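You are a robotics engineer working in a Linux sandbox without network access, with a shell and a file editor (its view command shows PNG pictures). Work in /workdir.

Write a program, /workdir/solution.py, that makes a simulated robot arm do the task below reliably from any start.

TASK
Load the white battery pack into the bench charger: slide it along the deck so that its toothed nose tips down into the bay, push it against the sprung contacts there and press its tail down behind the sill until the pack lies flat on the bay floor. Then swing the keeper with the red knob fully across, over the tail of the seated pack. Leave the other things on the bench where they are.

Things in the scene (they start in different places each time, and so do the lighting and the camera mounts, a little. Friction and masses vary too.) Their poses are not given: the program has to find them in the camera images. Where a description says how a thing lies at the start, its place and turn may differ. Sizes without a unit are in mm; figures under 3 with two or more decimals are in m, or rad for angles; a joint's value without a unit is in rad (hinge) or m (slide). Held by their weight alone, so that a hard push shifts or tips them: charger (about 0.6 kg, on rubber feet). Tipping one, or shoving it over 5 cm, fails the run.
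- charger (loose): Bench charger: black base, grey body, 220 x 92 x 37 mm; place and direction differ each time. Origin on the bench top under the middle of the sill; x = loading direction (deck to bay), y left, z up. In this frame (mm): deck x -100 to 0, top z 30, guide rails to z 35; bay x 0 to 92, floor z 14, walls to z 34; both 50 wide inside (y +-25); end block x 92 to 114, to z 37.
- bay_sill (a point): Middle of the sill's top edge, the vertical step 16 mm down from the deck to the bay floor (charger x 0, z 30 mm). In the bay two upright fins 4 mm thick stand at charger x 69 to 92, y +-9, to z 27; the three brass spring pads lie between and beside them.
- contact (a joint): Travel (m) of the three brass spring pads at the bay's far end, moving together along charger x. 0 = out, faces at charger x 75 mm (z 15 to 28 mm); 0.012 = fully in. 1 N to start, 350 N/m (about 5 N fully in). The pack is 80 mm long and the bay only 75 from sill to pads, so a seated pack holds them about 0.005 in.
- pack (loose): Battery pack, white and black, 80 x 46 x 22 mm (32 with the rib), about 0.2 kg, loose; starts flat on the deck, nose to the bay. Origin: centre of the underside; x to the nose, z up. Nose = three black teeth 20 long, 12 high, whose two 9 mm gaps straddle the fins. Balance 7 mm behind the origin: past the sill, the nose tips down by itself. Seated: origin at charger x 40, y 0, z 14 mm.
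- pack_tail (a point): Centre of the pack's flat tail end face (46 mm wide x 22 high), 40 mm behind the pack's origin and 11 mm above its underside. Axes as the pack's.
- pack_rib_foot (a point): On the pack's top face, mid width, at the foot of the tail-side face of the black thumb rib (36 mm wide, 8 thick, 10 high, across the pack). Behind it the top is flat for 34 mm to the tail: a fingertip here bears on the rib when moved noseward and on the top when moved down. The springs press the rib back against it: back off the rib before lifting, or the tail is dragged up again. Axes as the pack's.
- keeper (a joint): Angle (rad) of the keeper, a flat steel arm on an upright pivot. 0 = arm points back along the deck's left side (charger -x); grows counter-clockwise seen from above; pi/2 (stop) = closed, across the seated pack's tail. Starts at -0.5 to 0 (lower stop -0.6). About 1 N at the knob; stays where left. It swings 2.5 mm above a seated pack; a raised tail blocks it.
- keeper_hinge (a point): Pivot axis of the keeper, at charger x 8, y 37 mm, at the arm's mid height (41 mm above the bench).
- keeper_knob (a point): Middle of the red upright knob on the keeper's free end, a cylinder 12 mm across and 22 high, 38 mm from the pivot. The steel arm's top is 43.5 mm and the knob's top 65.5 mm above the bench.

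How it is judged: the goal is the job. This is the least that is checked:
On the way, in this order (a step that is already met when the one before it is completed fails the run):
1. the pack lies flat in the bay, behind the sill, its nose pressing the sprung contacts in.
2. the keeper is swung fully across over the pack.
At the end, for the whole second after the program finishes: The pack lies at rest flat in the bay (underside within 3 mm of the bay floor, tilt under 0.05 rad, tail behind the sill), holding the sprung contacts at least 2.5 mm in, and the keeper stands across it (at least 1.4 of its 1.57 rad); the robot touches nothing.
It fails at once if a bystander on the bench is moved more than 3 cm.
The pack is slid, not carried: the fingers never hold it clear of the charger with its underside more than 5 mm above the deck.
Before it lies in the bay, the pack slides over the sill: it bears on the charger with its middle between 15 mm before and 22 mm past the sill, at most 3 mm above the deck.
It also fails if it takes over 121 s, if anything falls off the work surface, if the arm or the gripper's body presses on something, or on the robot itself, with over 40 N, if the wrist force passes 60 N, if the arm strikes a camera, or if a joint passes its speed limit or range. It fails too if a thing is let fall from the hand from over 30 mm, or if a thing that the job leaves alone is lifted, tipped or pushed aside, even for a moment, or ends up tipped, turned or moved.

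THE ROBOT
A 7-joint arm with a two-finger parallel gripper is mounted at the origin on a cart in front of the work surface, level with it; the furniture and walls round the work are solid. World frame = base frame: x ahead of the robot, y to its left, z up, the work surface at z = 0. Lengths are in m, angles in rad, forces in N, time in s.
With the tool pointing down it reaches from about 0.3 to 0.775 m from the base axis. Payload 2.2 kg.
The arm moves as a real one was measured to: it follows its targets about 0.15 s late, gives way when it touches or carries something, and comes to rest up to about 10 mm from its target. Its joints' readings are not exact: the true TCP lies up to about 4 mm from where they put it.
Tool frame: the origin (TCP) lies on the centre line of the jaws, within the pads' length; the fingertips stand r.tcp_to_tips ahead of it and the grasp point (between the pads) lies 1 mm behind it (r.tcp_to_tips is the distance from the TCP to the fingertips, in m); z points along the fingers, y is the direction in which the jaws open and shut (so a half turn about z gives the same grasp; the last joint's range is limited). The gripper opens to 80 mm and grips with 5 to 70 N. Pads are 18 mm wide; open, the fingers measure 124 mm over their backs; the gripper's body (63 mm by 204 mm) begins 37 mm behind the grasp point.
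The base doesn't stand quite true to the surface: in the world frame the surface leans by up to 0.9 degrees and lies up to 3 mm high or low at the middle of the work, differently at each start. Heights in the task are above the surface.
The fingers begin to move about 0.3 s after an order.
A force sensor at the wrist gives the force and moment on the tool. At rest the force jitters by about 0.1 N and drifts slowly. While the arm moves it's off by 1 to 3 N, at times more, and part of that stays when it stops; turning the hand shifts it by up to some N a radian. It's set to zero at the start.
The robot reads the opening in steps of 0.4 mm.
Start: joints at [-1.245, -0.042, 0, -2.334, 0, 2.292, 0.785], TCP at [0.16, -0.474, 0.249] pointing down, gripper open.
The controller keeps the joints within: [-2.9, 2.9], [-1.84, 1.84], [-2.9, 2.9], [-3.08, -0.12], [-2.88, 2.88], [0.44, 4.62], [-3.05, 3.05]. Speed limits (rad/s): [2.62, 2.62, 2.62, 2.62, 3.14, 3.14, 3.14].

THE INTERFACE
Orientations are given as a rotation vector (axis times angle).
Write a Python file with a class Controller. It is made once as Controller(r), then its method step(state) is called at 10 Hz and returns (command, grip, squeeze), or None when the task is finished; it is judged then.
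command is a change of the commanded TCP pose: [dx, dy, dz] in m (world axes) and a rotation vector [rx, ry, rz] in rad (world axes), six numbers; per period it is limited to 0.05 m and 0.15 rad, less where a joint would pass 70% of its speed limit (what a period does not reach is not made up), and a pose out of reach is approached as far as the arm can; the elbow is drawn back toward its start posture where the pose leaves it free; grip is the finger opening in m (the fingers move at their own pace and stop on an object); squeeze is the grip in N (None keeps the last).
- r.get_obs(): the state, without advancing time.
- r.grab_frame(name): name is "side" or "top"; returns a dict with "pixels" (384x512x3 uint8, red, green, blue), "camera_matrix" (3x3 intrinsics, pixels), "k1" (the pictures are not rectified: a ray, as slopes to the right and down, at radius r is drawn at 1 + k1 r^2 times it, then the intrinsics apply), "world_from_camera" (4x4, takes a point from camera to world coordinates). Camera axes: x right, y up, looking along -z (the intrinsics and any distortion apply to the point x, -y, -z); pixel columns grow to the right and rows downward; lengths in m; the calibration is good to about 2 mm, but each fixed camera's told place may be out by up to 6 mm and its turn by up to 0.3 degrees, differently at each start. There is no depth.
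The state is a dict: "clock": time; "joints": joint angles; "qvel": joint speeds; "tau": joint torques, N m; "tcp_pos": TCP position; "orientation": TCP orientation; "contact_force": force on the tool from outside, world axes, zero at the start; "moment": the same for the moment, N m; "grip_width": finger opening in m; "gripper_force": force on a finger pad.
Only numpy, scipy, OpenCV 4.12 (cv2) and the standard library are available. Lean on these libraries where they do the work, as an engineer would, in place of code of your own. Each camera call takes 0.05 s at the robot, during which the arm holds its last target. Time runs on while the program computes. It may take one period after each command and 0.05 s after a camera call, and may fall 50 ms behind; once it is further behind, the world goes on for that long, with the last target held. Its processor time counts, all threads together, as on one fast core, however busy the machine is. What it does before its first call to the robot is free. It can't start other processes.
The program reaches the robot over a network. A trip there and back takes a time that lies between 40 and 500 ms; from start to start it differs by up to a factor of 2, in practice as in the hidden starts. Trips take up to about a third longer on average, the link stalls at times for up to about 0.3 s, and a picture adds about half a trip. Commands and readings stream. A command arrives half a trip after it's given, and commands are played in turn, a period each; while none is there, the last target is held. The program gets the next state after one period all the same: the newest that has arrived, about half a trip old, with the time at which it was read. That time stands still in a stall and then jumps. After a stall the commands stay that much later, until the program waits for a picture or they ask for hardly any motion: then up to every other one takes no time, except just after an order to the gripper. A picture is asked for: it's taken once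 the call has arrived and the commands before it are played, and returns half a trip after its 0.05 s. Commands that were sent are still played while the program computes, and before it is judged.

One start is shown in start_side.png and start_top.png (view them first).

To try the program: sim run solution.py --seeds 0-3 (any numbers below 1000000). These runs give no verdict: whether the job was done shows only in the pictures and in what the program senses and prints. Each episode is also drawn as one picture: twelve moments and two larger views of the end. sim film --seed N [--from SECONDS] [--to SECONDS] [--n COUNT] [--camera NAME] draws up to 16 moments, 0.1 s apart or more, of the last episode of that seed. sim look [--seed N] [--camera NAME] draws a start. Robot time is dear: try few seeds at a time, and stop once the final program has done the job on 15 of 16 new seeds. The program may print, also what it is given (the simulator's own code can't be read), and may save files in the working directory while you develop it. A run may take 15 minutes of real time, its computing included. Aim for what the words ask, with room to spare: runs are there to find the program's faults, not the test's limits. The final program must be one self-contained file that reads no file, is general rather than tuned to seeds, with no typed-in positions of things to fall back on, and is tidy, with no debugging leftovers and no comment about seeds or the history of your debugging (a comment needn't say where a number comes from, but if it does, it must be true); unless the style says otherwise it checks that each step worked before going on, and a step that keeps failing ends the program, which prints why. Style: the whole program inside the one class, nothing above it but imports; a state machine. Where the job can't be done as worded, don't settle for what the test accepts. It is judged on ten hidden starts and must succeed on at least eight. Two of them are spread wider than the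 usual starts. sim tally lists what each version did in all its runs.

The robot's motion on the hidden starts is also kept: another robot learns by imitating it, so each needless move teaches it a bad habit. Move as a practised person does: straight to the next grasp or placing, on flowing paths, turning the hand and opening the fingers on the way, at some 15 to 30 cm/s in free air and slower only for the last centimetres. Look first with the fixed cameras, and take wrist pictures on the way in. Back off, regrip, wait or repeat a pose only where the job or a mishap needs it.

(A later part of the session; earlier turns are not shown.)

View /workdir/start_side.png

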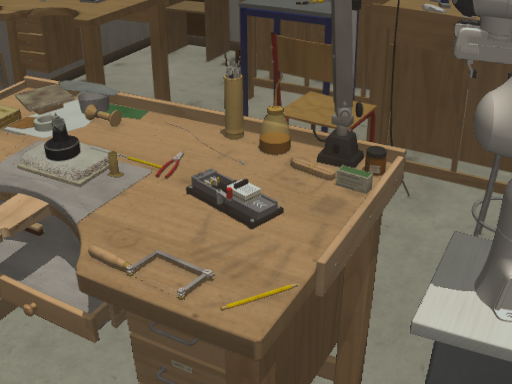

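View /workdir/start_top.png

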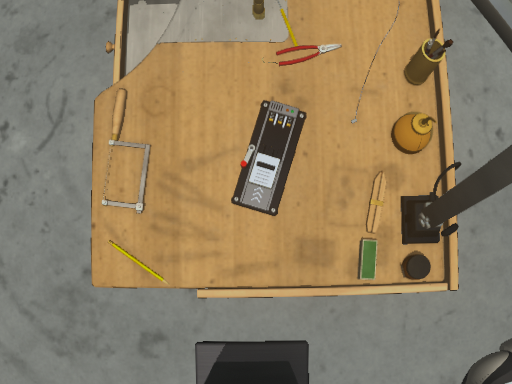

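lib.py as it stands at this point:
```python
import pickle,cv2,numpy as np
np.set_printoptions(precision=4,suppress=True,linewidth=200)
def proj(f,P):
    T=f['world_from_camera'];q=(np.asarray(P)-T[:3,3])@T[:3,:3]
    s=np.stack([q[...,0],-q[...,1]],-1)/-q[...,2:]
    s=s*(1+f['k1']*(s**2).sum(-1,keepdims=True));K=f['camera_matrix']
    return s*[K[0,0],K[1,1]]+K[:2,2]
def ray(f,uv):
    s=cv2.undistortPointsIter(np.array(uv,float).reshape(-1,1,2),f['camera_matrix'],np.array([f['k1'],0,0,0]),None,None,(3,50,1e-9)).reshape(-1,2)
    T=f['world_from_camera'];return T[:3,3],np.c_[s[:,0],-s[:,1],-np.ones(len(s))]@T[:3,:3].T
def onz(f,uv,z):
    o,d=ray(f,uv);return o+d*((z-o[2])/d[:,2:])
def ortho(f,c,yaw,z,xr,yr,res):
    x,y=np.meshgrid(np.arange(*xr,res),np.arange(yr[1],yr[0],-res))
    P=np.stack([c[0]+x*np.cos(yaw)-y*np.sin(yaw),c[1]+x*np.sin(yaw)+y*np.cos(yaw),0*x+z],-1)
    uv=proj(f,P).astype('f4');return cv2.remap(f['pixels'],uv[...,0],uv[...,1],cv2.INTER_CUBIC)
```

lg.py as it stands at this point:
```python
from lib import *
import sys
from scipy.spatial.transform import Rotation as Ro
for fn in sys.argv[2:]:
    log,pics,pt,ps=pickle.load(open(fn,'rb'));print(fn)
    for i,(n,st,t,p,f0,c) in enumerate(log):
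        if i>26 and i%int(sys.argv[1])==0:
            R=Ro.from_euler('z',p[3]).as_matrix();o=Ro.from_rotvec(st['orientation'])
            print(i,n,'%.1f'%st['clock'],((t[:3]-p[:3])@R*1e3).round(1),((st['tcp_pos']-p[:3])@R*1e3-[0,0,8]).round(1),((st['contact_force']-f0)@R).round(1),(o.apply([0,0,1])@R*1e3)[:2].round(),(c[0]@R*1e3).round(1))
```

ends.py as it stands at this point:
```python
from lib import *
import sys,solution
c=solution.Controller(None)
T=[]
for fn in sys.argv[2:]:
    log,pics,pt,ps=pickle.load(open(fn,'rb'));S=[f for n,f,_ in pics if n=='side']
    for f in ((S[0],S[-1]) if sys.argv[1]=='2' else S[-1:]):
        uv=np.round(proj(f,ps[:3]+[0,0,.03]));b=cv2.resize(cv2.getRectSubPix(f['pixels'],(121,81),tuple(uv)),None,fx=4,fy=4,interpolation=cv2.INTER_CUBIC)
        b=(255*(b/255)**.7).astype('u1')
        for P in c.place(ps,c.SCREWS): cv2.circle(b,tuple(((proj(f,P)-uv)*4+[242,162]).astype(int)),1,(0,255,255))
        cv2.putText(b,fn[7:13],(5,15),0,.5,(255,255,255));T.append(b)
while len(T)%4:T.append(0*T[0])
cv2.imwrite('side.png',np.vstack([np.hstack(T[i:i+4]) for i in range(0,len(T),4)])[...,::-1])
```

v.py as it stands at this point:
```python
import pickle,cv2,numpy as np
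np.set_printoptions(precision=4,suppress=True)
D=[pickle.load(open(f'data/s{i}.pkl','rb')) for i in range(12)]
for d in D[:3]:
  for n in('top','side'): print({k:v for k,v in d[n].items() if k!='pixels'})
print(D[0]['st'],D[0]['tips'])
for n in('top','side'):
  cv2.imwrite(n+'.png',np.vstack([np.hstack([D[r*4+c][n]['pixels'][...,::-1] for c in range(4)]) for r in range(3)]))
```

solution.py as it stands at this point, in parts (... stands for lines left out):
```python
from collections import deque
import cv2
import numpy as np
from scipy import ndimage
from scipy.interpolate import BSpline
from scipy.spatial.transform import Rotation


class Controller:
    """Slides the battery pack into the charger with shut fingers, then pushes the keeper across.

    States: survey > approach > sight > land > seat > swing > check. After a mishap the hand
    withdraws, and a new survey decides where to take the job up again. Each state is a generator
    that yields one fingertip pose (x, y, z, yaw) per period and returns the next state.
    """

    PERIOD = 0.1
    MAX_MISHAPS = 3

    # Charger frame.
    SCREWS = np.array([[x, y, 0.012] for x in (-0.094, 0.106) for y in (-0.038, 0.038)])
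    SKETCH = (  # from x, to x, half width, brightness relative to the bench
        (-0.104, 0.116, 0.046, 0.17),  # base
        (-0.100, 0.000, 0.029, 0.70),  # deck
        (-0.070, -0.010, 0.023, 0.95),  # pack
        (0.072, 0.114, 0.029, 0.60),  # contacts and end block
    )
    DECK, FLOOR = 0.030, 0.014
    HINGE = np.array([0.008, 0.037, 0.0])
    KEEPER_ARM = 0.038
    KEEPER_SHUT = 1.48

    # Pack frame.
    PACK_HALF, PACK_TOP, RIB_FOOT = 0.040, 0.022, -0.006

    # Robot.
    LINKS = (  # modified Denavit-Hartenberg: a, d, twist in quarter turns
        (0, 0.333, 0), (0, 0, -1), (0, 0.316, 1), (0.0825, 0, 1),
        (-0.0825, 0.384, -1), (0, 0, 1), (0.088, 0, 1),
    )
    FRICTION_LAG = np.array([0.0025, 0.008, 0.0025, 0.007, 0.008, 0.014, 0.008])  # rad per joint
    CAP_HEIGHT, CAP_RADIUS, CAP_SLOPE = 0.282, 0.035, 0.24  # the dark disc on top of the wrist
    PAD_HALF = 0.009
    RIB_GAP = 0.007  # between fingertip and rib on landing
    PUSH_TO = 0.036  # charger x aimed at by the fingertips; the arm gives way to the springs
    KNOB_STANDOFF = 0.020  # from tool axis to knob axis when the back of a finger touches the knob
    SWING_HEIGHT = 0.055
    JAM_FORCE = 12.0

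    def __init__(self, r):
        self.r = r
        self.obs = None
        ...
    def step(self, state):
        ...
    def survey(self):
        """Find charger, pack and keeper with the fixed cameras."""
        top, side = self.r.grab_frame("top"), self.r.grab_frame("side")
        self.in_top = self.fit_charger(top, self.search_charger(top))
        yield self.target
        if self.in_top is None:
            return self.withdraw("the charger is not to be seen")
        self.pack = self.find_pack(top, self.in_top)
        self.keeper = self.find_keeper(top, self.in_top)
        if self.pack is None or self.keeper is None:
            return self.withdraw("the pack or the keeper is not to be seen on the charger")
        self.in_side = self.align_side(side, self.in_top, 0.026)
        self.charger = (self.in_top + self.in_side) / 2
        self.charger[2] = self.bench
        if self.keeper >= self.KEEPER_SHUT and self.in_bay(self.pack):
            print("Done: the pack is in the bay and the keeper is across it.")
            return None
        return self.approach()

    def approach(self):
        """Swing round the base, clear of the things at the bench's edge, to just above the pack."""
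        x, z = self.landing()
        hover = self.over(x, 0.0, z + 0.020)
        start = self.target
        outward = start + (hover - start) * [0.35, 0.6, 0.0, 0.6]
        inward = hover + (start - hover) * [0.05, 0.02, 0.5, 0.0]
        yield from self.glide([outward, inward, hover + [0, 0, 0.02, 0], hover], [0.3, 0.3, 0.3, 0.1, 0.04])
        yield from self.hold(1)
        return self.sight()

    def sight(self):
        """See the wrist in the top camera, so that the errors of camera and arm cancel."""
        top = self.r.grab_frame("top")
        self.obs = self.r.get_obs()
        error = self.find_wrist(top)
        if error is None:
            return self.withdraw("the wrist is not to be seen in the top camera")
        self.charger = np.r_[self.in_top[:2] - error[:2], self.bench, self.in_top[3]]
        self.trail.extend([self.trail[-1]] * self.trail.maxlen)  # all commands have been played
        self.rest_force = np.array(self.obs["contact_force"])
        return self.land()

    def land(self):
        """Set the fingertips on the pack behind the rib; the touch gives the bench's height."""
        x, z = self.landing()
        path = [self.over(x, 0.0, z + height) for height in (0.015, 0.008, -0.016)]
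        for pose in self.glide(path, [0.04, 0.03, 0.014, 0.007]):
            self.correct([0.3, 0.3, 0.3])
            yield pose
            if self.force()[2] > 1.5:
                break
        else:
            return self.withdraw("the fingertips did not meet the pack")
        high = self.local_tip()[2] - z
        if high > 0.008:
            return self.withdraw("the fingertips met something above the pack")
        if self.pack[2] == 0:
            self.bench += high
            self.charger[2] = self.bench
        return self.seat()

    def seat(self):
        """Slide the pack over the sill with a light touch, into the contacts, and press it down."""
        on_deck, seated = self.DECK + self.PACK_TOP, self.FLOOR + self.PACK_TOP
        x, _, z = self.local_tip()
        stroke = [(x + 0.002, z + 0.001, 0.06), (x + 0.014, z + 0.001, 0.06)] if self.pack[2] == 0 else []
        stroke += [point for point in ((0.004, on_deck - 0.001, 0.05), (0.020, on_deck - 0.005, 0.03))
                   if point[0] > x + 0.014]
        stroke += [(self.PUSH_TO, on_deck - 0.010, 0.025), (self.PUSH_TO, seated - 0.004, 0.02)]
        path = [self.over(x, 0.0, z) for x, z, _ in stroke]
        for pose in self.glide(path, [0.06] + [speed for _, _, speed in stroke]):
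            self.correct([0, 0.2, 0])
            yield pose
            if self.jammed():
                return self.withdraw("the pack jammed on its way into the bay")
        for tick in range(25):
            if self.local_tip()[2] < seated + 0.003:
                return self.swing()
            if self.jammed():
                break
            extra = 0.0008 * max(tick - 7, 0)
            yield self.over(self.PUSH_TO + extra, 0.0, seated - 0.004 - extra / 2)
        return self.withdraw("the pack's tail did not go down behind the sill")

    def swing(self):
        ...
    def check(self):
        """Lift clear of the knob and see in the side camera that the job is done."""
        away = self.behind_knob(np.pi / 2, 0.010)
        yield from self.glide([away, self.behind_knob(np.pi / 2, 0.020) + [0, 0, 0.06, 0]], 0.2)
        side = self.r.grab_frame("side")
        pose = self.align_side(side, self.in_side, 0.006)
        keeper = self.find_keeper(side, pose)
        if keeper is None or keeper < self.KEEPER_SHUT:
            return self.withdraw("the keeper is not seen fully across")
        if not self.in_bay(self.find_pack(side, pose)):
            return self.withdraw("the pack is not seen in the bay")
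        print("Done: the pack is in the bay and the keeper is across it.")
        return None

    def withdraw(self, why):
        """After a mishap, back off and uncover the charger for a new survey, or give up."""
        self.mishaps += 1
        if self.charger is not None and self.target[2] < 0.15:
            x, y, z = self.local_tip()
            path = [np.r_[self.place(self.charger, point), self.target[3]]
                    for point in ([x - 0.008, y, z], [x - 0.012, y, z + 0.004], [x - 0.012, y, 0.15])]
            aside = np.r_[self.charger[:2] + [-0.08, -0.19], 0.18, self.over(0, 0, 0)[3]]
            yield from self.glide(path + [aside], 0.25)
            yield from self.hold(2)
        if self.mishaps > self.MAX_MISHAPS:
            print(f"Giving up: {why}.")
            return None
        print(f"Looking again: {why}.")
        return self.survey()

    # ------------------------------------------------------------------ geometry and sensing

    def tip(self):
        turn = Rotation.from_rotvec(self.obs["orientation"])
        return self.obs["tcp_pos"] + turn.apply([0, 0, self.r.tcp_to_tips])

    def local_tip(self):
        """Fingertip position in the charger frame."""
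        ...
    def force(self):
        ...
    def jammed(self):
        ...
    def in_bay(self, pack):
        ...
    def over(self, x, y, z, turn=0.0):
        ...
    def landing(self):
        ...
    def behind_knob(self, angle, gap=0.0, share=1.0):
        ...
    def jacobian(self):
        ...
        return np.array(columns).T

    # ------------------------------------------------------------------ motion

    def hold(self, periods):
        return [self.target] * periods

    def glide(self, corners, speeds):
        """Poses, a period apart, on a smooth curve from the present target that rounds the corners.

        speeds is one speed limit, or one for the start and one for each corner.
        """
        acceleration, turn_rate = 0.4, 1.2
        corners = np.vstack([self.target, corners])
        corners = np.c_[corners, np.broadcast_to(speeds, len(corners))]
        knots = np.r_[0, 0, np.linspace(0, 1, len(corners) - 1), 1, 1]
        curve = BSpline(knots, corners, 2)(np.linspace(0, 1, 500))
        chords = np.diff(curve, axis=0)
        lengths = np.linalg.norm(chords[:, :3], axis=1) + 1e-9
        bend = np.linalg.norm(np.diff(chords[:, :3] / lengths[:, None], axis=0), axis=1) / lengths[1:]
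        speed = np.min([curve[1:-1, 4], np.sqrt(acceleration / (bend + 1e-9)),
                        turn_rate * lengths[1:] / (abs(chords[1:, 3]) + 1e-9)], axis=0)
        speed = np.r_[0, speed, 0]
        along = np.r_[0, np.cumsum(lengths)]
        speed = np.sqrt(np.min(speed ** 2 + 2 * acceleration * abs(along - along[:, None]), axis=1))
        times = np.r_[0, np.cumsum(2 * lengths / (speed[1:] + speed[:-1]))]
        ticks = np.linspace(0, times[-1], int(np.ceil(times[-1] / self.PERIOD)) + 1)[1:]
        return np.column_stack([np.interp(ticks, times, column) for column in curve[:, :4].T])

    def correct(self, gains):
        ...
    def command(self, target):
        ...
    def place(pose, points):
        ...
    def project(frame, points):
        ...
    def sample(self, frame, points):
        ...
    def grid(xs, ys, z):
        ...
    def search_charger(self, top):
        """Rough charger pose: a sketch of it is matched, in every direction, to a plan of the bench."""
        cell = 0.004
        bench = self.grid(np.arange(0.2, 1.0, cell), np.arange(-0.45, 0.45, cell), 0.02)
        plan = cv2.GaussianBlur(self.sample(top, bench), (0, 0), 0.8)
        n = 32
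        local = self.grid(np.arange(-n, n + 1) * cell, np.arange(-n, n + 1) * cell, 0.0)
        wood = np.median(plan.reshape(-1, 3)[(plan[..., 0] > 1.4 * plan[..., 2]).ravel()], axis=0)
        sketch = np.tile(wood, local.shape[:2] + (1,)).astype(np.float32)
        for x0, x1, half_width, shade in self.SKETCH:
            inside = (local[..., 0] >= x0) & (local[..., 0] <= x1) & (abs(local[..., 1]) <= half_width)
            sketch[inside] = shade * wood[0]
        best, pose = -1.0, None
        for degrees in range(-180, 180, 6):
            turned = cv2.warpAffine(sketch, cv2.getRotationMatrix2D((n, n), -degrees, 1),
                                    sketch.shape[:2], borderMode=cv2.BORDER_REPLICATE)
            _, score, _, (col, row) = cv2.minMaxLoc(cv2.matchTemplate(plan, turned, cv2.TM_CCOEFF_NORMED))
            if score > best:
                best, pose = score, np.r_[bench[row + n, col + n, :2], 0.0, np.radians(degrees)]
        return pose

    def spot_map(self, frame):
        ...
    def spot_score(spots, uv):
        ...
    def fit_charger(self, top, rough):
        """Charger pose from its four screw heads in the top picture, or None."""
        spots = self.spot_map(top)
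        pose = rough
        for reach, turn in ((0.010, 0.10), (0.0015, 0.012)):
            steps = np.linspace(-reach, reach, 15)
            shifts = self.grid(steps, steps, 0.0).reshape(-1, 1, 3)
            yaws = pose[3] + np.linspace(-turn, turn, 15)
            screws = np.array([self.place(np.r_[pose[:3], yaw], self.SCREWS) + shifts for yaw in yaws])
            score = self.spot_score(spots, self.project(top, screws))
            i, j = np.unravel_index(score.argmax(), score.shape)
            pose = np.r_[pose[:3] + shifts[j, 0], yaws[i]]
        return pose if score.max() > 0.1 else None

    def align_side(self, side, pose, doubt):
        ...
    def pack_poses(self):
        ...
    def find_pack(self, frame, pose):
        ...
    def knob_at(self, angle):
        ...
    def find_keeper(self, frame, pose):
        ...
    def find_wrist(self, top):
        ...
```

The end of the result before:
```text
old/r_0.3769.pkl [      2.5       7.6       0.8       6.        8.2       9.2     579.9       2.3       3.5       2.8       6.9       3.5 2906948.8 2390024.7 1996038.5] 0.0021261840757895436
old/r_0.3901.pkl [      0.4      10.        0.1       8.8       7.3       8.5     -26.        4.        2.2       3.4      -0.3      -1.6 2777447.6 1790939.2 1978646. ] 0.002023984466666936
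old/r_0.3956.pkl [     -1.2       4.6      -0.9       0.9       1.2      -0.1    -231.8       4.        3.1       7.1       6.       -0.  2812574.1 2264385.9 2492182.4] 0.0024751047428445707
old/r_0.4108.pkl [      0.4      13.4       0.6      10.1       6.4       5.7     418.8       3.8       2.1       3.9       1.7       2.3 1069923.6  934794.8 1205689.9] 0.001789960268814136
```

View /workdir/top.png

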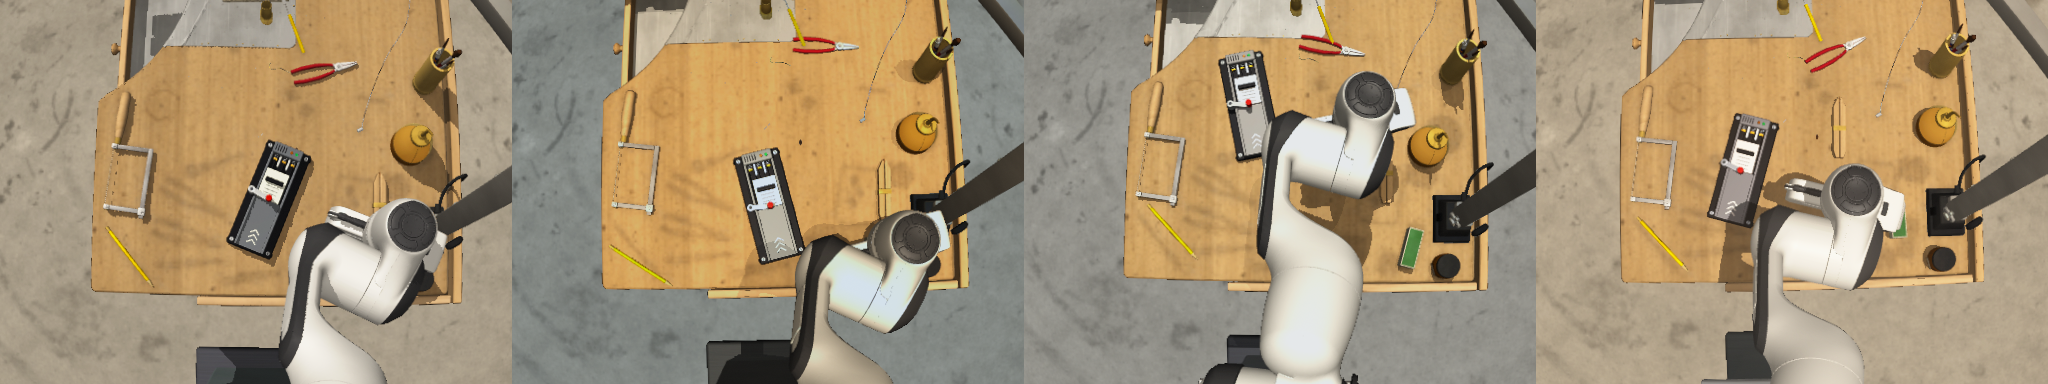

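```bash
cd /workdir; cat > ed.py <<'E'
s=open('solution.py').read()
def rep(a,b):
    global s
    assert s.count(a)==1,a
    s=s.replace(a,b)
def between(a,b,new):
    global s
    i=s.index(a);s=s[:i]+new+s[s.index(b,i):]
def save(): open('solution.py','w').write(s)
E
python3 - <<'E'
from ed import *
rep('[0.0025, 0.008, 0.0025, 0.007, 0.008, 0.014, 0.008]','[0.001, 0.008, 0.001, 0.007, 0.006, 0.009, 0.008]')
between('        (-0.100, 0.000, 0.029','    )\n    DECK','        (-0.100, 0.112, 0.029, 0.55),  # body\n')
rep('    DECK, FLOOR','    PADS = np.array([[0.0775, y, 0.028] for y in (-0.018, 0.0, 0.018)])\n    DECK, FLOOR')
rep('    SCREWS =','    MIDDLE = 0.006\n    SCREWS =')
rep('range(-180, 180, 6)','range(-90, 90, 6)')
rep('"""Rough charger pose: a sketch of it is matched, in every direction, to a plan of the bench."""','"""Rough charger pose, either way round: a sketch of it is matched to a plan of the bench."""')
rep('''        return pose if score.max() > 0.1 else None
''','''        if score.max() < 0.1:
            return None
        both_ways = pose, np.r_[self.place(pose, [2 * self.MIDDLE, 0, 0]), pose[3] + np.pi]
        pads = self.sample(top, np.array([self.place(way, self.PADS) for way in both_ways])).mean(1)
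        return both_ways[np.argmax(pads[:, 0] - pads[:, 2])]
''')
rep('from its four screw heads in the top picture, or None','from its four screw heads, turned so that the brass pads are at the far end, or None')
rep('KNOB_STANDOFF = 0.020','KNOB_STANDOFF = 0.019')
rep('    KNOB_STANDOFF =','    PRESSED_AT = 0.027  # charger x of the fingertips while they hold the seated pack against the springs\n    KNOB_STANDOFF =')
between('    def approach','        start = self.target','''    def approach(self):
        """Swing round the base, clear of the things at the bench's edge, to just above the work."""
        if self.in_bay(self.pack):
            hover = self.behind_knob(self.keeper, 0.012) + [0, 0, 0.03, 0]
        else:
            x, z = self.landing()
            hover = self.over(x, 0.0, z + 0.020)
''')
rep('''        top = self.r.grab_frame("top")
        self.obs = self.r.get_obs()
        error = self.find_wrist(top)''','''        error = self.find_wrist(self.picture("top"))''')
rep('self.r.grab_frame("top"), self.r.grab_frame("side")','self.picture("top"), self.picture("side")')
rep('side = self.r.grab_frame("side")','side = self.picture("side")')
rep('''        self.trail.extend([self.trail[-1]] * self.trail.maxlen)  # all commands have been played
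''','')
rep('    def tip(self)','''    def picture(self, camera):
        """Take a picture; by then all commands have been played and there are newer readings."""
        frame = self.r.grab_frame(camera)
        self.obs = self.r.get_obs()
        self.trail.extend([np.r_[self.target[:3], self.trim]] * self.trail.maxlen)
        return frame

    def tip(self)''')
rep('        return self.land()','''        if self.in_bay(self.pack):
            return self.swing([], [])
        return self.land()''')
rep('[0.3, 0.3, 0.3]','[0.1, 0.15, 0.1]')
rep('''        x, _, z = self.local_tip()
''','''        self.trim = np.clip(self.trim, -0.003, 0.003)  # the rest came from joints that stood still
        x, _, z = self.local_tip()
''')
rep('''                return self.swing()
''','''                return self.release()
''')
between('    def swing','    def check','''    def release(self):
        """Back off the rib and rise, noting how far the springs have made the charger creep."""
        seated = self.FLOOR + self.PACK_TOP
        furthest = self.local_tip()[0]
        path = [self.over(0.022, 0.0, seated - 0.001), self.over(0.017, 0.0, seated + 0.001),
                self.over(0.016, 0.0, seated + 0.006)]
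        for pose in self.glide(path, 0.05, end_speed=0.05):
            yield pose
            furthest = max(furthest, self.local_tip()[0])
        creep = self.place(self.charger, [max(furthest - self.PRESSED_AT, 0.0), 0, 0]) - self.charger[:3]
        self.charger[:3] += creep
        self.in_side = self.in_side + np.r_[creep, 0.0]
        loop = [self.target + [0, 0, 0.017, 0], self.behind_knob(self.keeper, -0.005, 0.0),
                self.behind_knob(self.keeper, 0.013, 0.3)]
        return self.swing(loop, 0.05)

    def swing(self, way_in=(), start_speed=0.0):
        """Come round behind the knob and push it along its arc to the stop."""
        arc = [self.behind_knob(angle) for angle in np.linspace(self.keeper, np.pi / 2, 10)]
        path = [*way_in, self.behind_knob(self.keeper, 0.013), *arc, self.behind_knob(np.pi / 2, -self.SWING_PAST)]
        speeds = [0.08] + [0.15] * len(way_in) + [0.08] + [0.07] * 8 + [0.06, 0.04, 0.03]
        for pose in self.glide(path, speeds, start_speed):
            if self.local_tip()[1] > 0.012:
                self.correct([0.12, 0.12, 0.12])
            yield pose
            if self.jammed():
                return self.withdraw("the keeper is blocked")
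        for tick in range(12):
            if self.local_tip()[0] > self.HINGE[0] - self.KNOB_STANDOFF - 0.001 or self.jammed():
                break
            yield self.behind_knob(np.pi / 2, -self.SWING_PAST - 0.0004 * tick)
        return self.check()

''')
rep('self.swing([], [])','self.swing()')
rep('    JAM_FORCE','    SWING_PAST = 0.005  # how far beyond the keeper\'s stop the fingertips aim\n    JAM_FORCE')
rep('seat > swing','seat > release > swing')
rep('def glide(self, corners, speeds):','def glide(self, corners, speeds, start_speed=0.0, end_speed=0.0):')
rep('np.r_[0, speed, 0]','np.r_[start_speed, speed, end_speed]')
between('            x, y, z = self.local_tip()\n            path','            yield from self.glide(path + [aside]','''            x, y, z = self.local_tip()
            back_off = [[x - 0.008, y, z], [x - 0.012, y, z + 0.004]] if z < 0.07 else []
            path = [np.r_[self.place(self.charger, point), self.target[3]]
                    for point in back_off + [[x - 0.012, y, 0.15]]]
            aside = np.r_[self.charger[:2] + [-0.06, 0.19], 0.18, self.over(0, 0, 0)[3]]
''')
save()
E
cat > v7.py <<'E'
from lib import *
import solution,glob
c=solution.Controller(None)
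F=[pickle.load(open(f'data/s{i}.pkl','rb'))['top'] for i in range(12)]+[[f for n,f,_ in pickle.load(open(fn,'rb'))[1] if n=='top'][2] for fn in sorted(glob.glob('old/r_*'))]
for f in F:
    r=c.search_charger(f);p=c.fit_charger(f,r);print(r,None if p is None else (p-r,c.find_pack(f,p),c.find_keeper(f,p)))
E
python3 v7.py; rm data/r_*; python3 mk.py; sim run dev.py --seeds 8-11;  python3 lg.py 3 data/r_* | grep -v approach| head -170; python3 ends.py 2 data/r_*
```

View /workdir/side.png

```text
[ 0.628  -0.006   0.     -0.4189] (array([0.0049, 0.0002, 0.    , 0.0269]), array([-0.0215,  0.03  ,  0.    ]), np.float64(-0.1999999999999995))
[0.624  0.098  0.     0.3142] (array([0.0021, 0.0002, 0.    , 0.0446]), array([-0.033,  0.03 ,  0.   ]), np.float64(-0.21999999999999953))
[ 0.62   -0.078   0.     -0.3142] (array([ 0.0053, -0.0016,  0.    , -0.0143]), array([-0.0275,  0.03  ,  0.    ]), np.float64(-0.37999999999999967))
[ 0.488  -0.098   0.      0.1047] (array([ 0.0012,  0.0009,  0.    , -0.032 ]), array([-0.0385,  0.03  ,  0.    ]), np.float64(-0.12999999999999945))
[ 0.604   0.002   0.     -0.3142] (array([ 0.0051,  0.    ,  0.    , -0.0251]), array([-0.026,  0.03 ,  0.   ]), np.float64(-0.05999999999999939))
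[ 0.644  -0.062   0.     -0.2094] (array([ 0.0069, -0.0029,  0.    ,  0.0354]), array([-0.0395,  0.03  ,  0.    ]), np.float64(-0.45999999999999974))
[ 0.636  -0.022   0.     -0.1047] (array([0.0067, 0.0016, 0.    , 0.0069]), array([-0.018,  0.03 ,  0.   ]), np.float64(-0.15999999999999948))
[ 0.612  -0.038   0.     -0.2094] (array([ 0.0041,  0.0002,  0.    , -0.0091]), array([-0.0345,  0.03  ,  0.    ]), np.float64(-0.08999999999999941))
[ 0.504  -0.03    0.      0.2094] (array([ 0.0033, -0.0004,  0.    ,  0.0194]), array([-0.02,  0.03,  0.  ]), np.float64(-0.44999999999999973))
[0.7    0.062  0.     0.2094] (array([0.0078, 0.0004, 0.    , 0.0091]), array([-0.024,  0.03 ,  0.   ]), np.float64(-0.4999999999999998))
[ 0.568   0.062   0.     -0.3142] (array([0.0022, 0.001 , 0.    , 0.0303]), array([-0.0275,  0.03  ,  0.    ]), np.float64(-0.2999999999999996))
[ 0.524  -0.038   0.     -0.4189] (array([0.0057, 0.0016, 0.    , 0.0411]), array([-0.0375,  0.03  ,  0.    ]), np.float64(-0.02999999999999936))
[ 0.528  -0.034   0.     -0.4189] (array([ 0.0053, -0.0029,  0.    ,  0.0429]), array([0.04 , 0.014, 0.   ]), np.float64(1.4100000000000021))
[ 0.508  -0.03    0.      0.2094] (array([0.016 , 0.0034, 0.    , 3.161 ]), array([-0.0485,  0.03  ,  0.    ]), np.float64(1.6500000000000024))
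[0.708  0.062  0.     0.2094] (array([ 0.0098, -0.0064,  0.    ,  0.0663]), array([0.04 , 0.014, 0.   ]), np.float64(1.1800000000000017))
[ 0.388   0.062   0.     -0.1047] None
seed 8: ran (18.14 s, 0.15 s of it while the program computed)
  peaks (forces smoothed over 0.04 s; joint_speed as a share of its limit): {'wrist_N': 14.97, 'joint_speed': 0.38}
  printed:
    pack [-0.02  0.03  0.  ] 0.9613902 [-0.07 -0.32 -0.3  -0.29]
    keeper -0.45 0.5943022
    side [-0.0018 -0.0053  0.0069] 0.2527638
    wrist [-0.0021 -0.0021  0.    ] 0.6019705
    side [0.0002 0.     0.0002] 0.16971207
    keeper 1.59 0.25909197
    pack [0.04  0.014 0.   ] 0.8295225 [ 0.83  0.54  0.12 -0.22]
    Done: the pack is in the bay and the keeper is across it.
    data/r_0.3901.pkl trim [-0.0001  0.0007  0.0017] bench 0.0018 [ 0.514 -0.027  0.002  0.229]
seed 9: ran (18.96 s, 0.15 s of it while the program computed)
  peaks (forces smoothed over 0.04 s; joint_speed as a share of its limit): {'wrist_N': 16.29, 'joint_speed': 0.37}
  printed:
    pack [-0.024  0.03   0.   ] 0.979005 [ 0.01 -0.13 -0.17 -0.18]
    keeper -0.5 0.5693743
    side [-0.0046  0.0049 -0.0114] 0.20226964
    wrist [0.0056 0.0011 0.    ] 0.51363885
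    side [0.0015 0.0005 0.0006] 0.17495222
    keeper 1.59 0.19644533
    pack [0.04  0.014 0.   ] 0.6499617 [ 0.65  0.11 -0.41 -0.54]
    Done: the pack is in the bay and the keeper is across it.
    data/r_0.3956.pkl trim [-0.0014  0.0011  0.0003] bench 0.0004 [0.706 0.062 0.    0.219]
seed 10: ran (17.21 s, 0.15 s of it while the program computed)
  peaks (forces smoothed over 0.04 s; joint_speed as a share of its limit): {'wrist_N': 13.68, 'joint_speed': 0.37}
  printed:
    pack [-0.0275  0.03    0.    ] 0.94251627 [-0.1  -0.14 -0.15 -0.16]
    keeper -0.3 0.57093847
    side [ 0.0019  0.0015 -0.0009] 0.15527713
    wrist [-0.0009  0.      0.    ] 0.5181912
    side [ 0.0006  0.0006 -0.0005] 0.131815
    keeper 1.56 0.26538095
    pack [0.04  0.014 0.   ] 0.5045922 [ 0.5  -0.17 -0.31 -0.23]
    Done: the pack is in the bay and the keeper is across it.
    data/r_0.4108.pkl trim [0.0007 0.0035 0.0018] bench 0.0044 [ 0.576  0.061  0.004 -0.284]
seed 11: ran (18.57 s, 0.16 s of it while the program computed)
  peaks (forces smoothed over 0.04 s; joint_speed as a share of its limit): {'wrist_N': 17.76, 'joint_speed': 0.38}
  printed:
    pack [-0.0375  0.03    0.    ] 0.94588053 [-0.   -0.05 -0.11 -0.15]
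    keeper -0.03 0.70361865
    side [0.0162 0.0063 0.0048] 0.19846475
    wrist [-0.0082 -0.0009  0.    ] 0.58825326
    side [-0.0005 -0.0001 -0.0003] 0.225148
    keeper 1.57 0.31017792
    pack [0.04  0.014 0.   ] 0.56925964 [ 0.57 -0.08 -0.29 -0.4 ]
    Done: the pack is in the bay and the keeper is across it.
    data/r_0.3769.pkl trim [0.0013 0.0031 0.0015] bench -0.0015 [ 0.542 -0.037 -0.002 -0.378]
seed 8 drawn, picture: /workdir/pics/film_24_8.png
seed 9 drawn, picture: /workdir/pics/film_24_9.png
seed 10 drawn, picture: /workdir/pics/film_24_10.png
seed 11 drawn, picture: /workdir/pics/film_24_11.png
4 run
data/r_0.3769.pkl
36 land 6.0 [-59.5   0.   64.4] [-68.   -2.4  68.8] [-0.4 -0.   0.3] [-24.  -3.] [2.4 1.6 0.5]
39 land 6.3 [-59.5  -0.   58.6] [-68.   -2.5  68.8] [ 0.  -0.1  0.2] [-24.  -3.] [4.2 2.7 0.5]
42 land 6.6 [-59.5   0.   54.1] [-66.5  -2.4  69. ] [-0.4  0.4  0.5] [-19.  -4.] [5.4 3.3 0.5]
45 land 6.9 [-59.5   0.   50.3] [-61.   -1.3  64.7] [ 0.1 -0.   0.7] [-11.  -5.] [5.3 3.4 0.5]
48 land 7.2 [-59.5   0.   46.9] [-57.   -0.   60.1] [-0.7 -0.2  0.4] [-7. -7.] [4.4 3.  0.5]
51 land 7.5 [-59.5   0.   43.9] [-56.3   0.2  56. ] [-0.3 -0.1  0.1] [ -6. -10.] [3.6 2.9 0.5]
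54 land 7.8 [-59.5   0.   41.2] [-56.7   0.4  52.1] [0.2 0.2 0.5] [ -6. -11.] [3.3 3.  0.5]
57 seat 8.1 [-56.2  -0.   48.2] [-56.9   0.5  51.9] [-4.3 -2.1 11.3] [ -6. -12.] [2.2 2.7 0.5]
60 seat 8.4 [-41.1   0.   52.8] [-56.9   0.5  51.8] [-5.3 -2.6 14.9] [ -6. -13.] [2.2 2.6 0.5]
63 seat 8.7 [-24.3   0.   52.2] [-56.9   0.5  51.9] [-4.4 -1.5 12. ] [ -6. -13.] [2.2 2.5 0.5]
66 seat 9.0 [-8.4 -0.  51.4] [-48.    0.3  56.5] [-0.2  0.2 -0.1] [ 6. -4.] [2.2 2.4 0.5]
69 seat 9.3 [ 5.9  0.  50.1] [-35.9  -2.2  55.4] [-1.2  0.2  0.9] [ 9. -0.] [2.2 3.2 0.5]
72 seat 9.6 [17.2  0.  47.6] [-19.   -2.2  54.6] [-1.5 -0.1  1.4] [ 9. -0.] [2.2 3.9 0.5]
75 seat 9.9 [25.9 -0.  45.1] [-4.  -2.  53.8] [-1.2 -1.   1.9] [10. -0.] [2.2 4.2 0.5]
78 seat 10.2 [32.8 -0.  41.6] [10.1 -1.2 53.1] [-0.7 -0.3  3.4] [10. -1.] [2.2 4.4 0.5]
81 seat 10.5 [35.7  0.  35.5] [20.  -0.1 50.7] [-1.2  0.4  3.6] [10. -1.] [2.2 4.3 0.5]
84 seat 10.8 [36.  0. 32.] [27.   0.2 49.4] [-3.7 -0.7  6.3] [ 8. -1.] [2.2 4.2 0.5]
87 seat 11.1 [36.  0. 32.] [30.4  0.4 48.7] [-5.9 -1.1 10.5] [ 6. -3.] [2.2 4.2 0.5]
90 release 11.4 [34.3  0.  32.4] [29.8  0.8 36.9] [-22.1  -5.9  39.4] [-7. -7.] [2.2 4.2 0.5]
93 release 11.7 [20.8 -0.  35.6] [31.5  1.2 37.2] [-6.1 -1.2  6.1] [-5. -7.] [2.2 4.2 0.5]
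96 swing 12.0 [11.5  1.1 48.3] [27.   1.2 37.2] [-6.  -1.1  6.2] [-5. -7.] [2.2 4.2 0.5]
99 swing 12.3 [10.  25.5 57. ] [26.7  1.4 37.1] [-1.5 -2.1  5. ] [-5. -8.] [2.2 4.2 0.5]
102 swing 12.6 [ 2.  61.7 55. ] [18.3  4.4 37.4] [ 0.1 -0.1  0.8] [-9. -7.] [2.2 4.2 0.5]
105 swing 12.9 [-22.9  69.3  55. ] [17.6 10.9 52.3] [ 0.4 -0.8  1. ] [ 9. -2.] [2.2 4.2 0.5]
108 swing 13.2 [-30.2  55.8  55. ] [ 6.8 44.9 56.9] [0.2 0.2 0.9] [8. 2.] [1.2 4.3 0.1]
111 swing 13.5 [-34.3  37.9  55. ] [-4.5 72.3 55. ] [ 0.3 -0.4  1. ] [5. 3.] [1.4 3.8 0.2]
114 swing 13.8 [-30.8  20.1  55. ] [-22.8  71.9  51.5] [-1.   0.7  0.3] [-13.  -7.] [1.5 2.5 1.2]
117 swing 14.1 [-20.1   5.4  55. ] [-29.7  53.7  53.4] [-3.1  2.   1.9] [-13. -11.] [1.1 3.3 1.4]
120 swing 14.4 [-7.8 -0.9 55. ] [-30.9  34.5  53.7] [-0.1  1.1 -1.6] [-11.  -9.] [0.4 3.6 1.5]
123 swing 14.7 [-5.6 -1.  55. ] [-24.9  17.1  54.9] [-1.7  2.   0.6] [-9. -5.] [0.1 3.4 1.5]
126 swing 15.0 [-4.4 -1.  55. ] [-18.7   4.   56.5] [0.4 2.  0.3] [-3. -3.] [0.1 3.4 1.5]
129 check 15.3 [-5.3 -1.  55.1] [-11.4  -0.   56.6] [-4.1 -0.6  3.2] [0. 0.] [0.1 3.4 1.5]
132 check 15.6 [-21.   -1.   74.3] [-11.4  -0.3  56.6] [-4.5  0.2  2.7] [-1. -0.] [0.1 3.4 1.5]
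135 check 15.9 [-29.8  -1.  108.2] [-11.2  -0.5  56.5] [-6.2  0.2  4.6] [-1. -3.] [0.1 3.4 1.5]
138 end 16.2 [-31.  -1. 115.] [-11.6   0.1  56.8] [-0.6  0.7  0.1] [-2. -2.] [0.1 3.4 1.5]
data/r_0.3901.pkl
33 land 4.8 [-45.   -2.9  70.7] [-67.9  -3.5 132.6] [ 0.6  0.5 -0.7] [-6. 18.] [ 0.8 -0.3  0.3]
36 land 6.1 [-42.    0.   63.4] [-54.   -2.2  69.1] [-0.4 -0.3  0.1] [-19.  14.] [ 2.8 -0.9  1. ]
39 land 6.4 [-42.   0.  58.] [-54.   -2.2  69.1] [-0.2 -0.2 -0.2] [-19.  14.] [ 4.3 -1.2  1.5]
42 land 6.7 [-42.    0.   53.7] [-44.4  -1.8  72.3] [0.1 0.2 0.6] [-5.  6.] [ 3.9 -1.4  1.2]
45 land 7.0 [-42.    0.   49.9] [-42.   -1.2  65.4] [-0.2 -0.1  0.6] [-7.  6.] [ 3.2 -1.1  0.9]
48 land 7.3 [-42.    0.   46.7] [-40.6  -2.2  60.7] [ 0.1 -0.5 -0.5] [-7.  3.] [ 2.9 -0.3  1. ]
51 land 7.6 [-42.    0.   43.7] [-41.5  -2.5  56.1] [-0.1  0.1  0.4] [-9.  1.] [3.1 0.3 1.1]
54 seat 7.9 [-39.9   0.   48. ] [-41.6  -2.4  51.9] [-3.5  0.4  9. ] [-9. -3.] [3.2 0.6 1.1]
57 seat 8.2 [-25.9  -0.   52.8] [-41.3  -2.3  51.8] [-4.8  0.2 12.4] [-8. -5.] [3.2 1.2 1.1]
60 seat 8.5 [-9.3  0.  51.8] [-40.6  -2.3  52. ] [-2.3 -0.2  6.2] [-7. -6.] [3.2 2.1 1.1]
63 seat 8.8 [ 5.5  0.  50.3] [-31.8  -1.7  56.5] [-0.3  0.   0.1] [ 9. -5.] [3.2 2.4 1.1]
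66 seat 9.1 [17.   0.  47.7] [-20.4   1.4  55.9] [-1.5 -0.4  1.7] [10. -4.] [3.2 1.4 1.1]
69 seat 9.3 [25.8  0.  45.2] [-5.2  2.  54.7] [-0.3  0.1  0.8] [11. -4.] [3.2 0.8 1.1]
72 seat 9.7 [32.8  0.  41.7] [ 9.6  1.3 52.5] [-1.1 -0.5  1. ] [10. -5.] [3.2 0.8 1.1]
75 seat 10.0 [35.7  0.  35.5] [19.9 -0.  49.7] [-0.8 -0.7  1.6] [ 9. -6.] [3.2 1.  1.1]
78 seat 10.3 [36.  0. 32.] [26.5 -0.4 48.5] [-2.8  0.5  5.1] [ 6. -5.] [3.2 1.1 1.1]
81 seat 10.6 [36.  0. 32.] [30.2 -0.3 47.2] [-3.6 -0.   1.4] [ 5. -6.] [3.2 1.1 1.1]
84 release 10.9 [29.9  0.  33.3] [31.4 -0.3 37.3] [-4.2  0.   2.5] [-6. -3.] [3.2 1.1 1.1]
87 release 11.2 [17.6  0.  37.6] [31.8 -0.3 37.2] [-5.3  0.2  4.2] [-6. -4.] [3.2 1.1 1.1]
90 swing 11.5 [11.5  5.2 53.6] [26.9 -0.3 37.1] [-2.7  0.2  2.4] [-7. -4.] [3.2 1.1 1.1]
93 swing 11.8 [13.3 39.4 55.9] [24.2 -0.9 36. ] [ 1.4 -0.   1.7] [-8. -4.] [3.2 1.1 1.1]
96 swing 12.1 [ 8.8 69.7 55. ] [15.9 -0.8 39. ] [ 0.2 -0.7 -1.2] [-12.  -2.] [3.2 1.1 1.1]
99 swing 12.4 [-12.9  78.8  55. ] [17.7 15.3 55.1] [ 0.4 -2.   1.3] [7. 2.] [2.5 1.1 1.3]
102 swing 12.7 [-23.6  65.   55. ] [19.2 56.4 54.3] [-1.1  0.4  0.5] [-1.  4.] [0.8 1.  1.5]
105 swing 13.0 [-32.4  49.2  55. ] [ 5.4 78.  52.3] [ 0.1 -0.5 -0.4] [-16.   3.] [ 0.3 -0.1  2.1]
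108 swing 13.3 [-33.8  31.1  55. ] [-14.5  73.6  54.3] [-0.2  1.3  0.7] [-16.  -2.] [0.7 0.5 2.4]
111 swing 13.6 [-27.5  14.2  55. ] [-25.8  58.3  54.7] [1.1 0.7 0. ] [-13.  -0.] [0.4 0.9 2.2]
114 swing 13.9 [-15.3   1.8  55. ] [-32.1  40.6  55.6] [1.  1.6 0.1] [-10.   3.] [-0.2  0.7  2.1]
117 swing 14.2 [-6. -1. 55.] [-33.5  24.7  57.3] [0.8 2.3 0.5] [-5.  1.] [0.1 0.7 1.7]
120 swing 14.5 [-5.2 -1.  55. ] [-28.2  10.8  57.8] [ 0.1  2.9 -0.2] [ 4. -2.] [0.1 0.7 1.7]
123 swing 14.8 [-4. -1. 55.] [-16.7   0.9  57.7] [-0.5  2.  -0.7] [ 6. -0.] [0.1 0.7 1.7]
126 check 15.1 [-15.9  -1.   63.7] [-11.5  -1.2  57.4] [-2.2  1.5  1.3] [2. 1.] [0.1 0.7 1.7]
129 check 15.4 [-28.2  -1.   99.9] [-11.4  -1.2  57.5] [-3.2  1.3  1.5] [1. 1.] [0.1 0.7 1.7]
132 check 15.7 [-31.  -1. 115.] [-11.6  -1.4  57.2] [-1.7  2.9  2.1] [-1. -2.] [0.1 0.7 1.7]
data/r_0.3956.pkl
42 land 6.6 [-45.7   0.2  65.4] [-45.8   0.4  72.6] [ 0.2  0.1 -0.2] [ -8. -10.] [ 0.9  0.8 -0.5]
45 land 6.9 [-46.    0.   59.5] [-45.8   0.3  72.6] [ 0.1  0.1 -0. ] [ -8. -10.] [ 1.5  1.3 -1. ]
48 land 7.2 [-46.    0.   54.9] [-50.   -0.9  66.5] [ 0.  -0.9 -0.1] [-20.  -8.] [ 2.1  1.6 -1.3]
51 land 7.4 [-46.   0.  51.] [-53.2  -1.   57.3] [-0.3  0.1 -0.1] [-26.  -6.] [ 3.9  1.9 -1.2]
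54 land 7.8 [-46.   -0.   47.6] [-52.2   0.6  53.8] [0.1 0.3 0. ] [-21.  -7.] [ 5.3  1.6 -1.2]
57 seat 8.1 [-47.3   0.   51.7] [-51.5   0.4  52. ] [-1.   0.3  2.2] [-19.  -7.] [ 3.5  1.8 -1.2]
60 seat 8.3 [-32.2  -0.   52.7] [-49.5   0.3  52. ] [-1.2  0.2  3.9] [-16.  -8.] [ 3.5  1.7 -1.2]
63 seat 8.7 [-15.4  -0.   51.9] [-47.4  -0.   51.9] [-2.6  0.6  6.1] [-13.  -8.] [ 3.5  1.8 -1.2]
66 seat 8.9 [ 0.  -0.  50.8] [-44.9   0.7  53.4] [-0.6  0.4 -0.4] [-8. -5.] [ 3.5  1.7 -1.2]
69 seat 9.2 [13.1  0.  48.7] [-30.2   0.6  52. ] [-1.9  0.3  4.8] [ 6. -6.] [ 3.5  1.3 -1.2]
72 seat 9.6 [22.7  0.  46.1] [-12.8  -0.1  52. ] [-1.1 -0.4  1.4] [ 6. -7.] [ 3.5  1.5 -1.2]
75 seat 9.8 [30.6  0.  43.4] [ 2.2 -0.3 53.2] [ 0.4 -0.7  4.7] [ 8. -7.] [ 3.5  1.7 -1.2]
78 seat 10.2 [35.1  0.  37.7] [14.6 -0.7 50.1] [-1.   0.1  3.7] [ 8. -7.] [ 3.5  1.9 -1.2]
81 seat 10.4 [36.  0. 32.] [23.  -0.6 48.2] [-0.5  0.1  4.7] [ 6. -7.] [ 3.5  2.  -1.2]
84 seat 10.7 [36.  0. 32.] [27.8 -0.9 47. ] [-3.7 -0.   8.6] [-3. -7.] [ 3.5  2.  -1.2]
87 release 11.1 [34.3 -0.  32.4] [28.8 -0.4 36.1] [-1.3  0.2  0.1] [-14.  -6.] [ 3.5  2.  -1.2]
90 release 11.3 [20.8 -0.  35.6] [30.5 -0.4 35.7] [-5.1  0.2  5.8] [-12.  -7.] [ 3.5  2.  -1.2]
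93 swing 11.7 [12.6  1.1 48.4] [27.1 -0.4 35.7] [-5.4  0.3  6.1] [-12.  -7.] [ 3.5  2.  -1.2]
96 swing 12.0 [13.7 25.5 56.9] [27.  -0.5 35.7] [-1.5  0.9  3.2] [-12.  -5.] [ 3.5  2.  -1.2]
99 swing 12.3 [13.6 63.  55. ] [21.9 -1.3 36.6] [-0.1 -0.9 -0.7] [-7. -7.] [ 3.5  2.  -1.2]
102 swing 12.5 [-6.2 80.1 55. ] [19.8  5.8 50.9] [ 0.4 -0.9  0.4] [-1.  3.] [ 3.5  2.  -1.2]
105 swing 12.9 [-18.4  70.1  55. ] [19.9 46.9 54.5] [ 0.3 -0.1  0.6] [-4. 11.] [ 1.6  2.2 -0.8]
108 swing 13.2 [-29.9  55.6  55. ] [16.  76.3 52.4] [-0.4 -0.2  0.6] [-9.  2.] [ 0.2  1.1 -0.3]
111 swing 13.4 [-34.2  37.8  55. ] [-2.8 80.7 52. ] [-0.1  0.4 -0.4] [-13.   0.] [ 0.6 -0.   0.5]
114 swing 13.8 [-30.6  19.9  55. ] [-18.1  64.8  53.5] [1.4 1.6 0.1] [-12.  -7.] [0.4 1.6 0.5]
117 swing 14.0 [-19.8   5.2  55. ] [-28.1  47.7  54.1] [0.3 2.5 0.6] [-10.  -7.] [-0.9  2.1  0.6]
120 swing 14.4 [-7.9 -0.9 55. ] [-31.3  29.7  55.9] [ 1.   1.7 -0.6] [-7. -3.] [-1.3  1.5  0.5]
123 swing 14.7 [-5.6 -1.  55. ] [-32.6  15.3  55.1] [-1.8  1.7  0.8] [-6. -4.] [-1.1  1.4  0.3]
126 swing 15.0 [-4.4 -1.  55. ] [-23.7   2.9  55.1] [-1.4  0.4 -0.7] [ 2. -4.] [-1.1  1.4  0.3]
129 swing 15.2 [-3.2 -1.  55. ] [-14.2  -2.2  54.9] [-1.9 -0.7  0.5] [ 3. -2.] [-1.1  1.4  0.3]
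132 swing 15.5 [-2. -1. 55.] [-12.1  -1.9  54.7] [-2.3 -0.6  0.5] [ 4. -2.] [-1.1  1.4  0.3]
135 check 15.9 [-14.7  -1.   63.1] [-10.8  -1.9  54.7] [-2.1 -1.   0.7] [ 4. -6.] [-1.1  1.4  0.3]
138 check 16.2 [-28.1  -1.   99.6] [-10.6  -2.   54.7] [-3.7 -0.6  1.6] [ 0. -6.] [-1.1  1.4  0.3]
141 check 16.4 [-31.  -1. 115.] [-10.6  -2.1  54.7] [-4.3 -0.   1.4] [-1. -5.] [-1.1  1.4  0.3]
data/r_0.4108.pkl
39 land 5.8 [-49.5   0.   64.2] [-51.2  -1.5  73.2] [-0.5 -0.4 -0.3] [-11.  -0.] [ 0.5  0.8 -0.3]
42 land 6.1 [-49.5   0.   58.5] [-51.2  -1.7  73.1] [-0.2 -0.1 -0.4] [-11.  -0.] [ 0.8  1.4 -0.5]
45 land 6.4 [-49.5   0.   54.1] [-51.2  -2.7  69.8] [-0.2 -0.2 -0.3] [-9. -6.] [ 1.   2.1 -0.6]
48 land 6.7 [-49.5   0.   50.2] [-51.4  -2.7  61.3] [-0.1 -0.4 -0.1] [ -6. -10.] [ 1.4  2.8 -0.5]
51 land 7.0 [-49.5  -0.   46.9] [-51.1  -1.9  57.1] [-0.2 -0.2 -0.3] [ -5. -12.] [ 1.7  3.1 -0.5]
54 seat 7.3 [-44.3  -0.   52.8] [-50.3  -1.   51.9] [-1.7 -1.5  6.4] [ -3. -13.] [ 1.7  3.1 -0.5]
57 seat 7.6 [-27.2   0.   52.5] [-49.6  -0.4  51.8] [-2.9 -1.5 10.1] [ -1. -13.] [ 1.7  2.8 -0.5]
60 seat 7.9 [-10.6  -0.   51.7] [-44.3   0.5  54.7] [-0.3 -1.1 -0.2] [ 5. -6.] [ 1.7  2.9 -0.5]
63 seat 8.2 [ 4.4  0.  50.3] [-33.4  -3.   53.6] [-2.3 -0.4  0.3] [ 9. -0.] [ 1.7  3.9 -0.5]
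66 seat 8.5 [16.4  0.  47.9] [-16.3  -2.7  53. ] [-0.2 -0.2  0.2] [10.  0.] [ 1.7  4.8 -0.5]
69 seat 8.8 [25.4 -0.  45.3] [-0.8 -2.  52.3] [-0.9 -0.3  1.2] [10.  0.] [ 1.7  5.1 -0.5]
72 seat 9.1 [32.6  0.  41.8] [12.8 -1.  51. ] [ 0.3 -0.6  2.7] [12.  0.] [ 1.7  5.3 -0.5]
75 seat 9.4 [35.7  0.  35.6] [22.3 -0.2 48.7] [-0.6 -0.8  3.1] [11. -0.] [ 1.7  5.2 -0.5]
78 seat 9.7 [36.  0. 32.] [28.3 -0.  47.3] [-2.9 -0.7  6.1] [ 6. -2.] [ 1.7  5.2 -0.5]
81 seat 10.0 [36.  0. 32.] [31.2 -0.  45.2] [-3.9 -0.3  0.5] [ 5. -4.] [ 1.7  5.2 -0.5]
84 release 10.3 [25.4 -0.  34.4] [32.3  0.9 35.6] [-3.1 -1.2  2.2] [-3. -8.] [ 1.7  5.2 -0.5]
87 release 10.6 [16. -0. 42.] [32.4  1.  35.5] [-4.  -1.5  4.3] [-3. -8.] [ 1.7  5.2 -0.5]
90 swing 10.9 [11.  13.1 56.6] [26.7  1.3 35.5] [ 1.2 -2.1  2.3] [ -3. -10.] [ 1.7  5.2 -0.5]
93 swing 11.2 [10.7 52.9 55.2] [16.3  6.1 36.3] [-0.8  0.  -1. ] [-10.  -8.] [ 1.7  5.2 -0.5]
96 swing 11.5 [-4.1 74.2 55. ] [17.8 12.3 54.3] [-0.3 -1.  -0.8] [11.  6.] [ 0.9  5.2 -0.3]
99 swing 11.8 [-21.1  71.6  55. ] [ 7.6 42.4 55.9] [-0.6  0.7 -0.4] [4. 8.] [ 1.1  5.1 -0.6]
102 swing 12.1 [-30.3  54.9  55. ] [-1.  75.8 53.5] [0.  0.2 0.1] [4. 6.] [ 1.6  5.  -0.2]
105 swing 12.4 [-34.3  37.3  55. ] [-16.3  82.1  51.4] [-0.6  0.3 -0.1] [-7. -3.] [1.  2.8 0.6]
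108 swing 12.7 [-30.5  19.6  55. ] [-23.   64.5  52.7] [ 0.4  0.9 -0.1] [-11. -13.] [0.9 3.5 1.1]
111 swing 13.0 [-19.7   5.1  55. ] [-31.   46.3  52.7] [-0.2  2.2 -1.8] [-13. -12.] [0.6 4.  1.4]
114 swing 13.3 [-7.8 -0.9 55. ] [-30.1  26.8  53.8] [-0.4  0.6 -0.3] [-12. -10.] [-0.1  3.7  1.7]
117 swing 13.6 [-5.6 -1.  55. ] [-23.   11.3  55.2] [ 0.4 -0.1 -0.8] [-10.  -7.] [-0.3  3.6  1.8]
120 swing 13.9 [-4.4 -1.  55. ] [-15.5   0.1  56.7] [-0.2  0.1 -0.9] [-5. -3.] [-0.3  3.6  1.8]
123 check 14.2 [-10.3  -1.   57.3] [-11.   -0.5  56.5] [-0.3 -0.6 -0.8] [-2. -1.] [-0.3  3.6  1.8]
126 check 14.5 [-25.4  -1.   88.3] [-9.4 -1.  56.5] [-0.1  0.2 -0.6] [-0. -1.] [-0.3  3.6  1.8]
129 check 14.8 [-30.7  -1.  113.3] [-10.    0.1  55.8] [ 0.4  0.5 -1.6] [-1. -3.] [-0.3  3.6  1.8]
```

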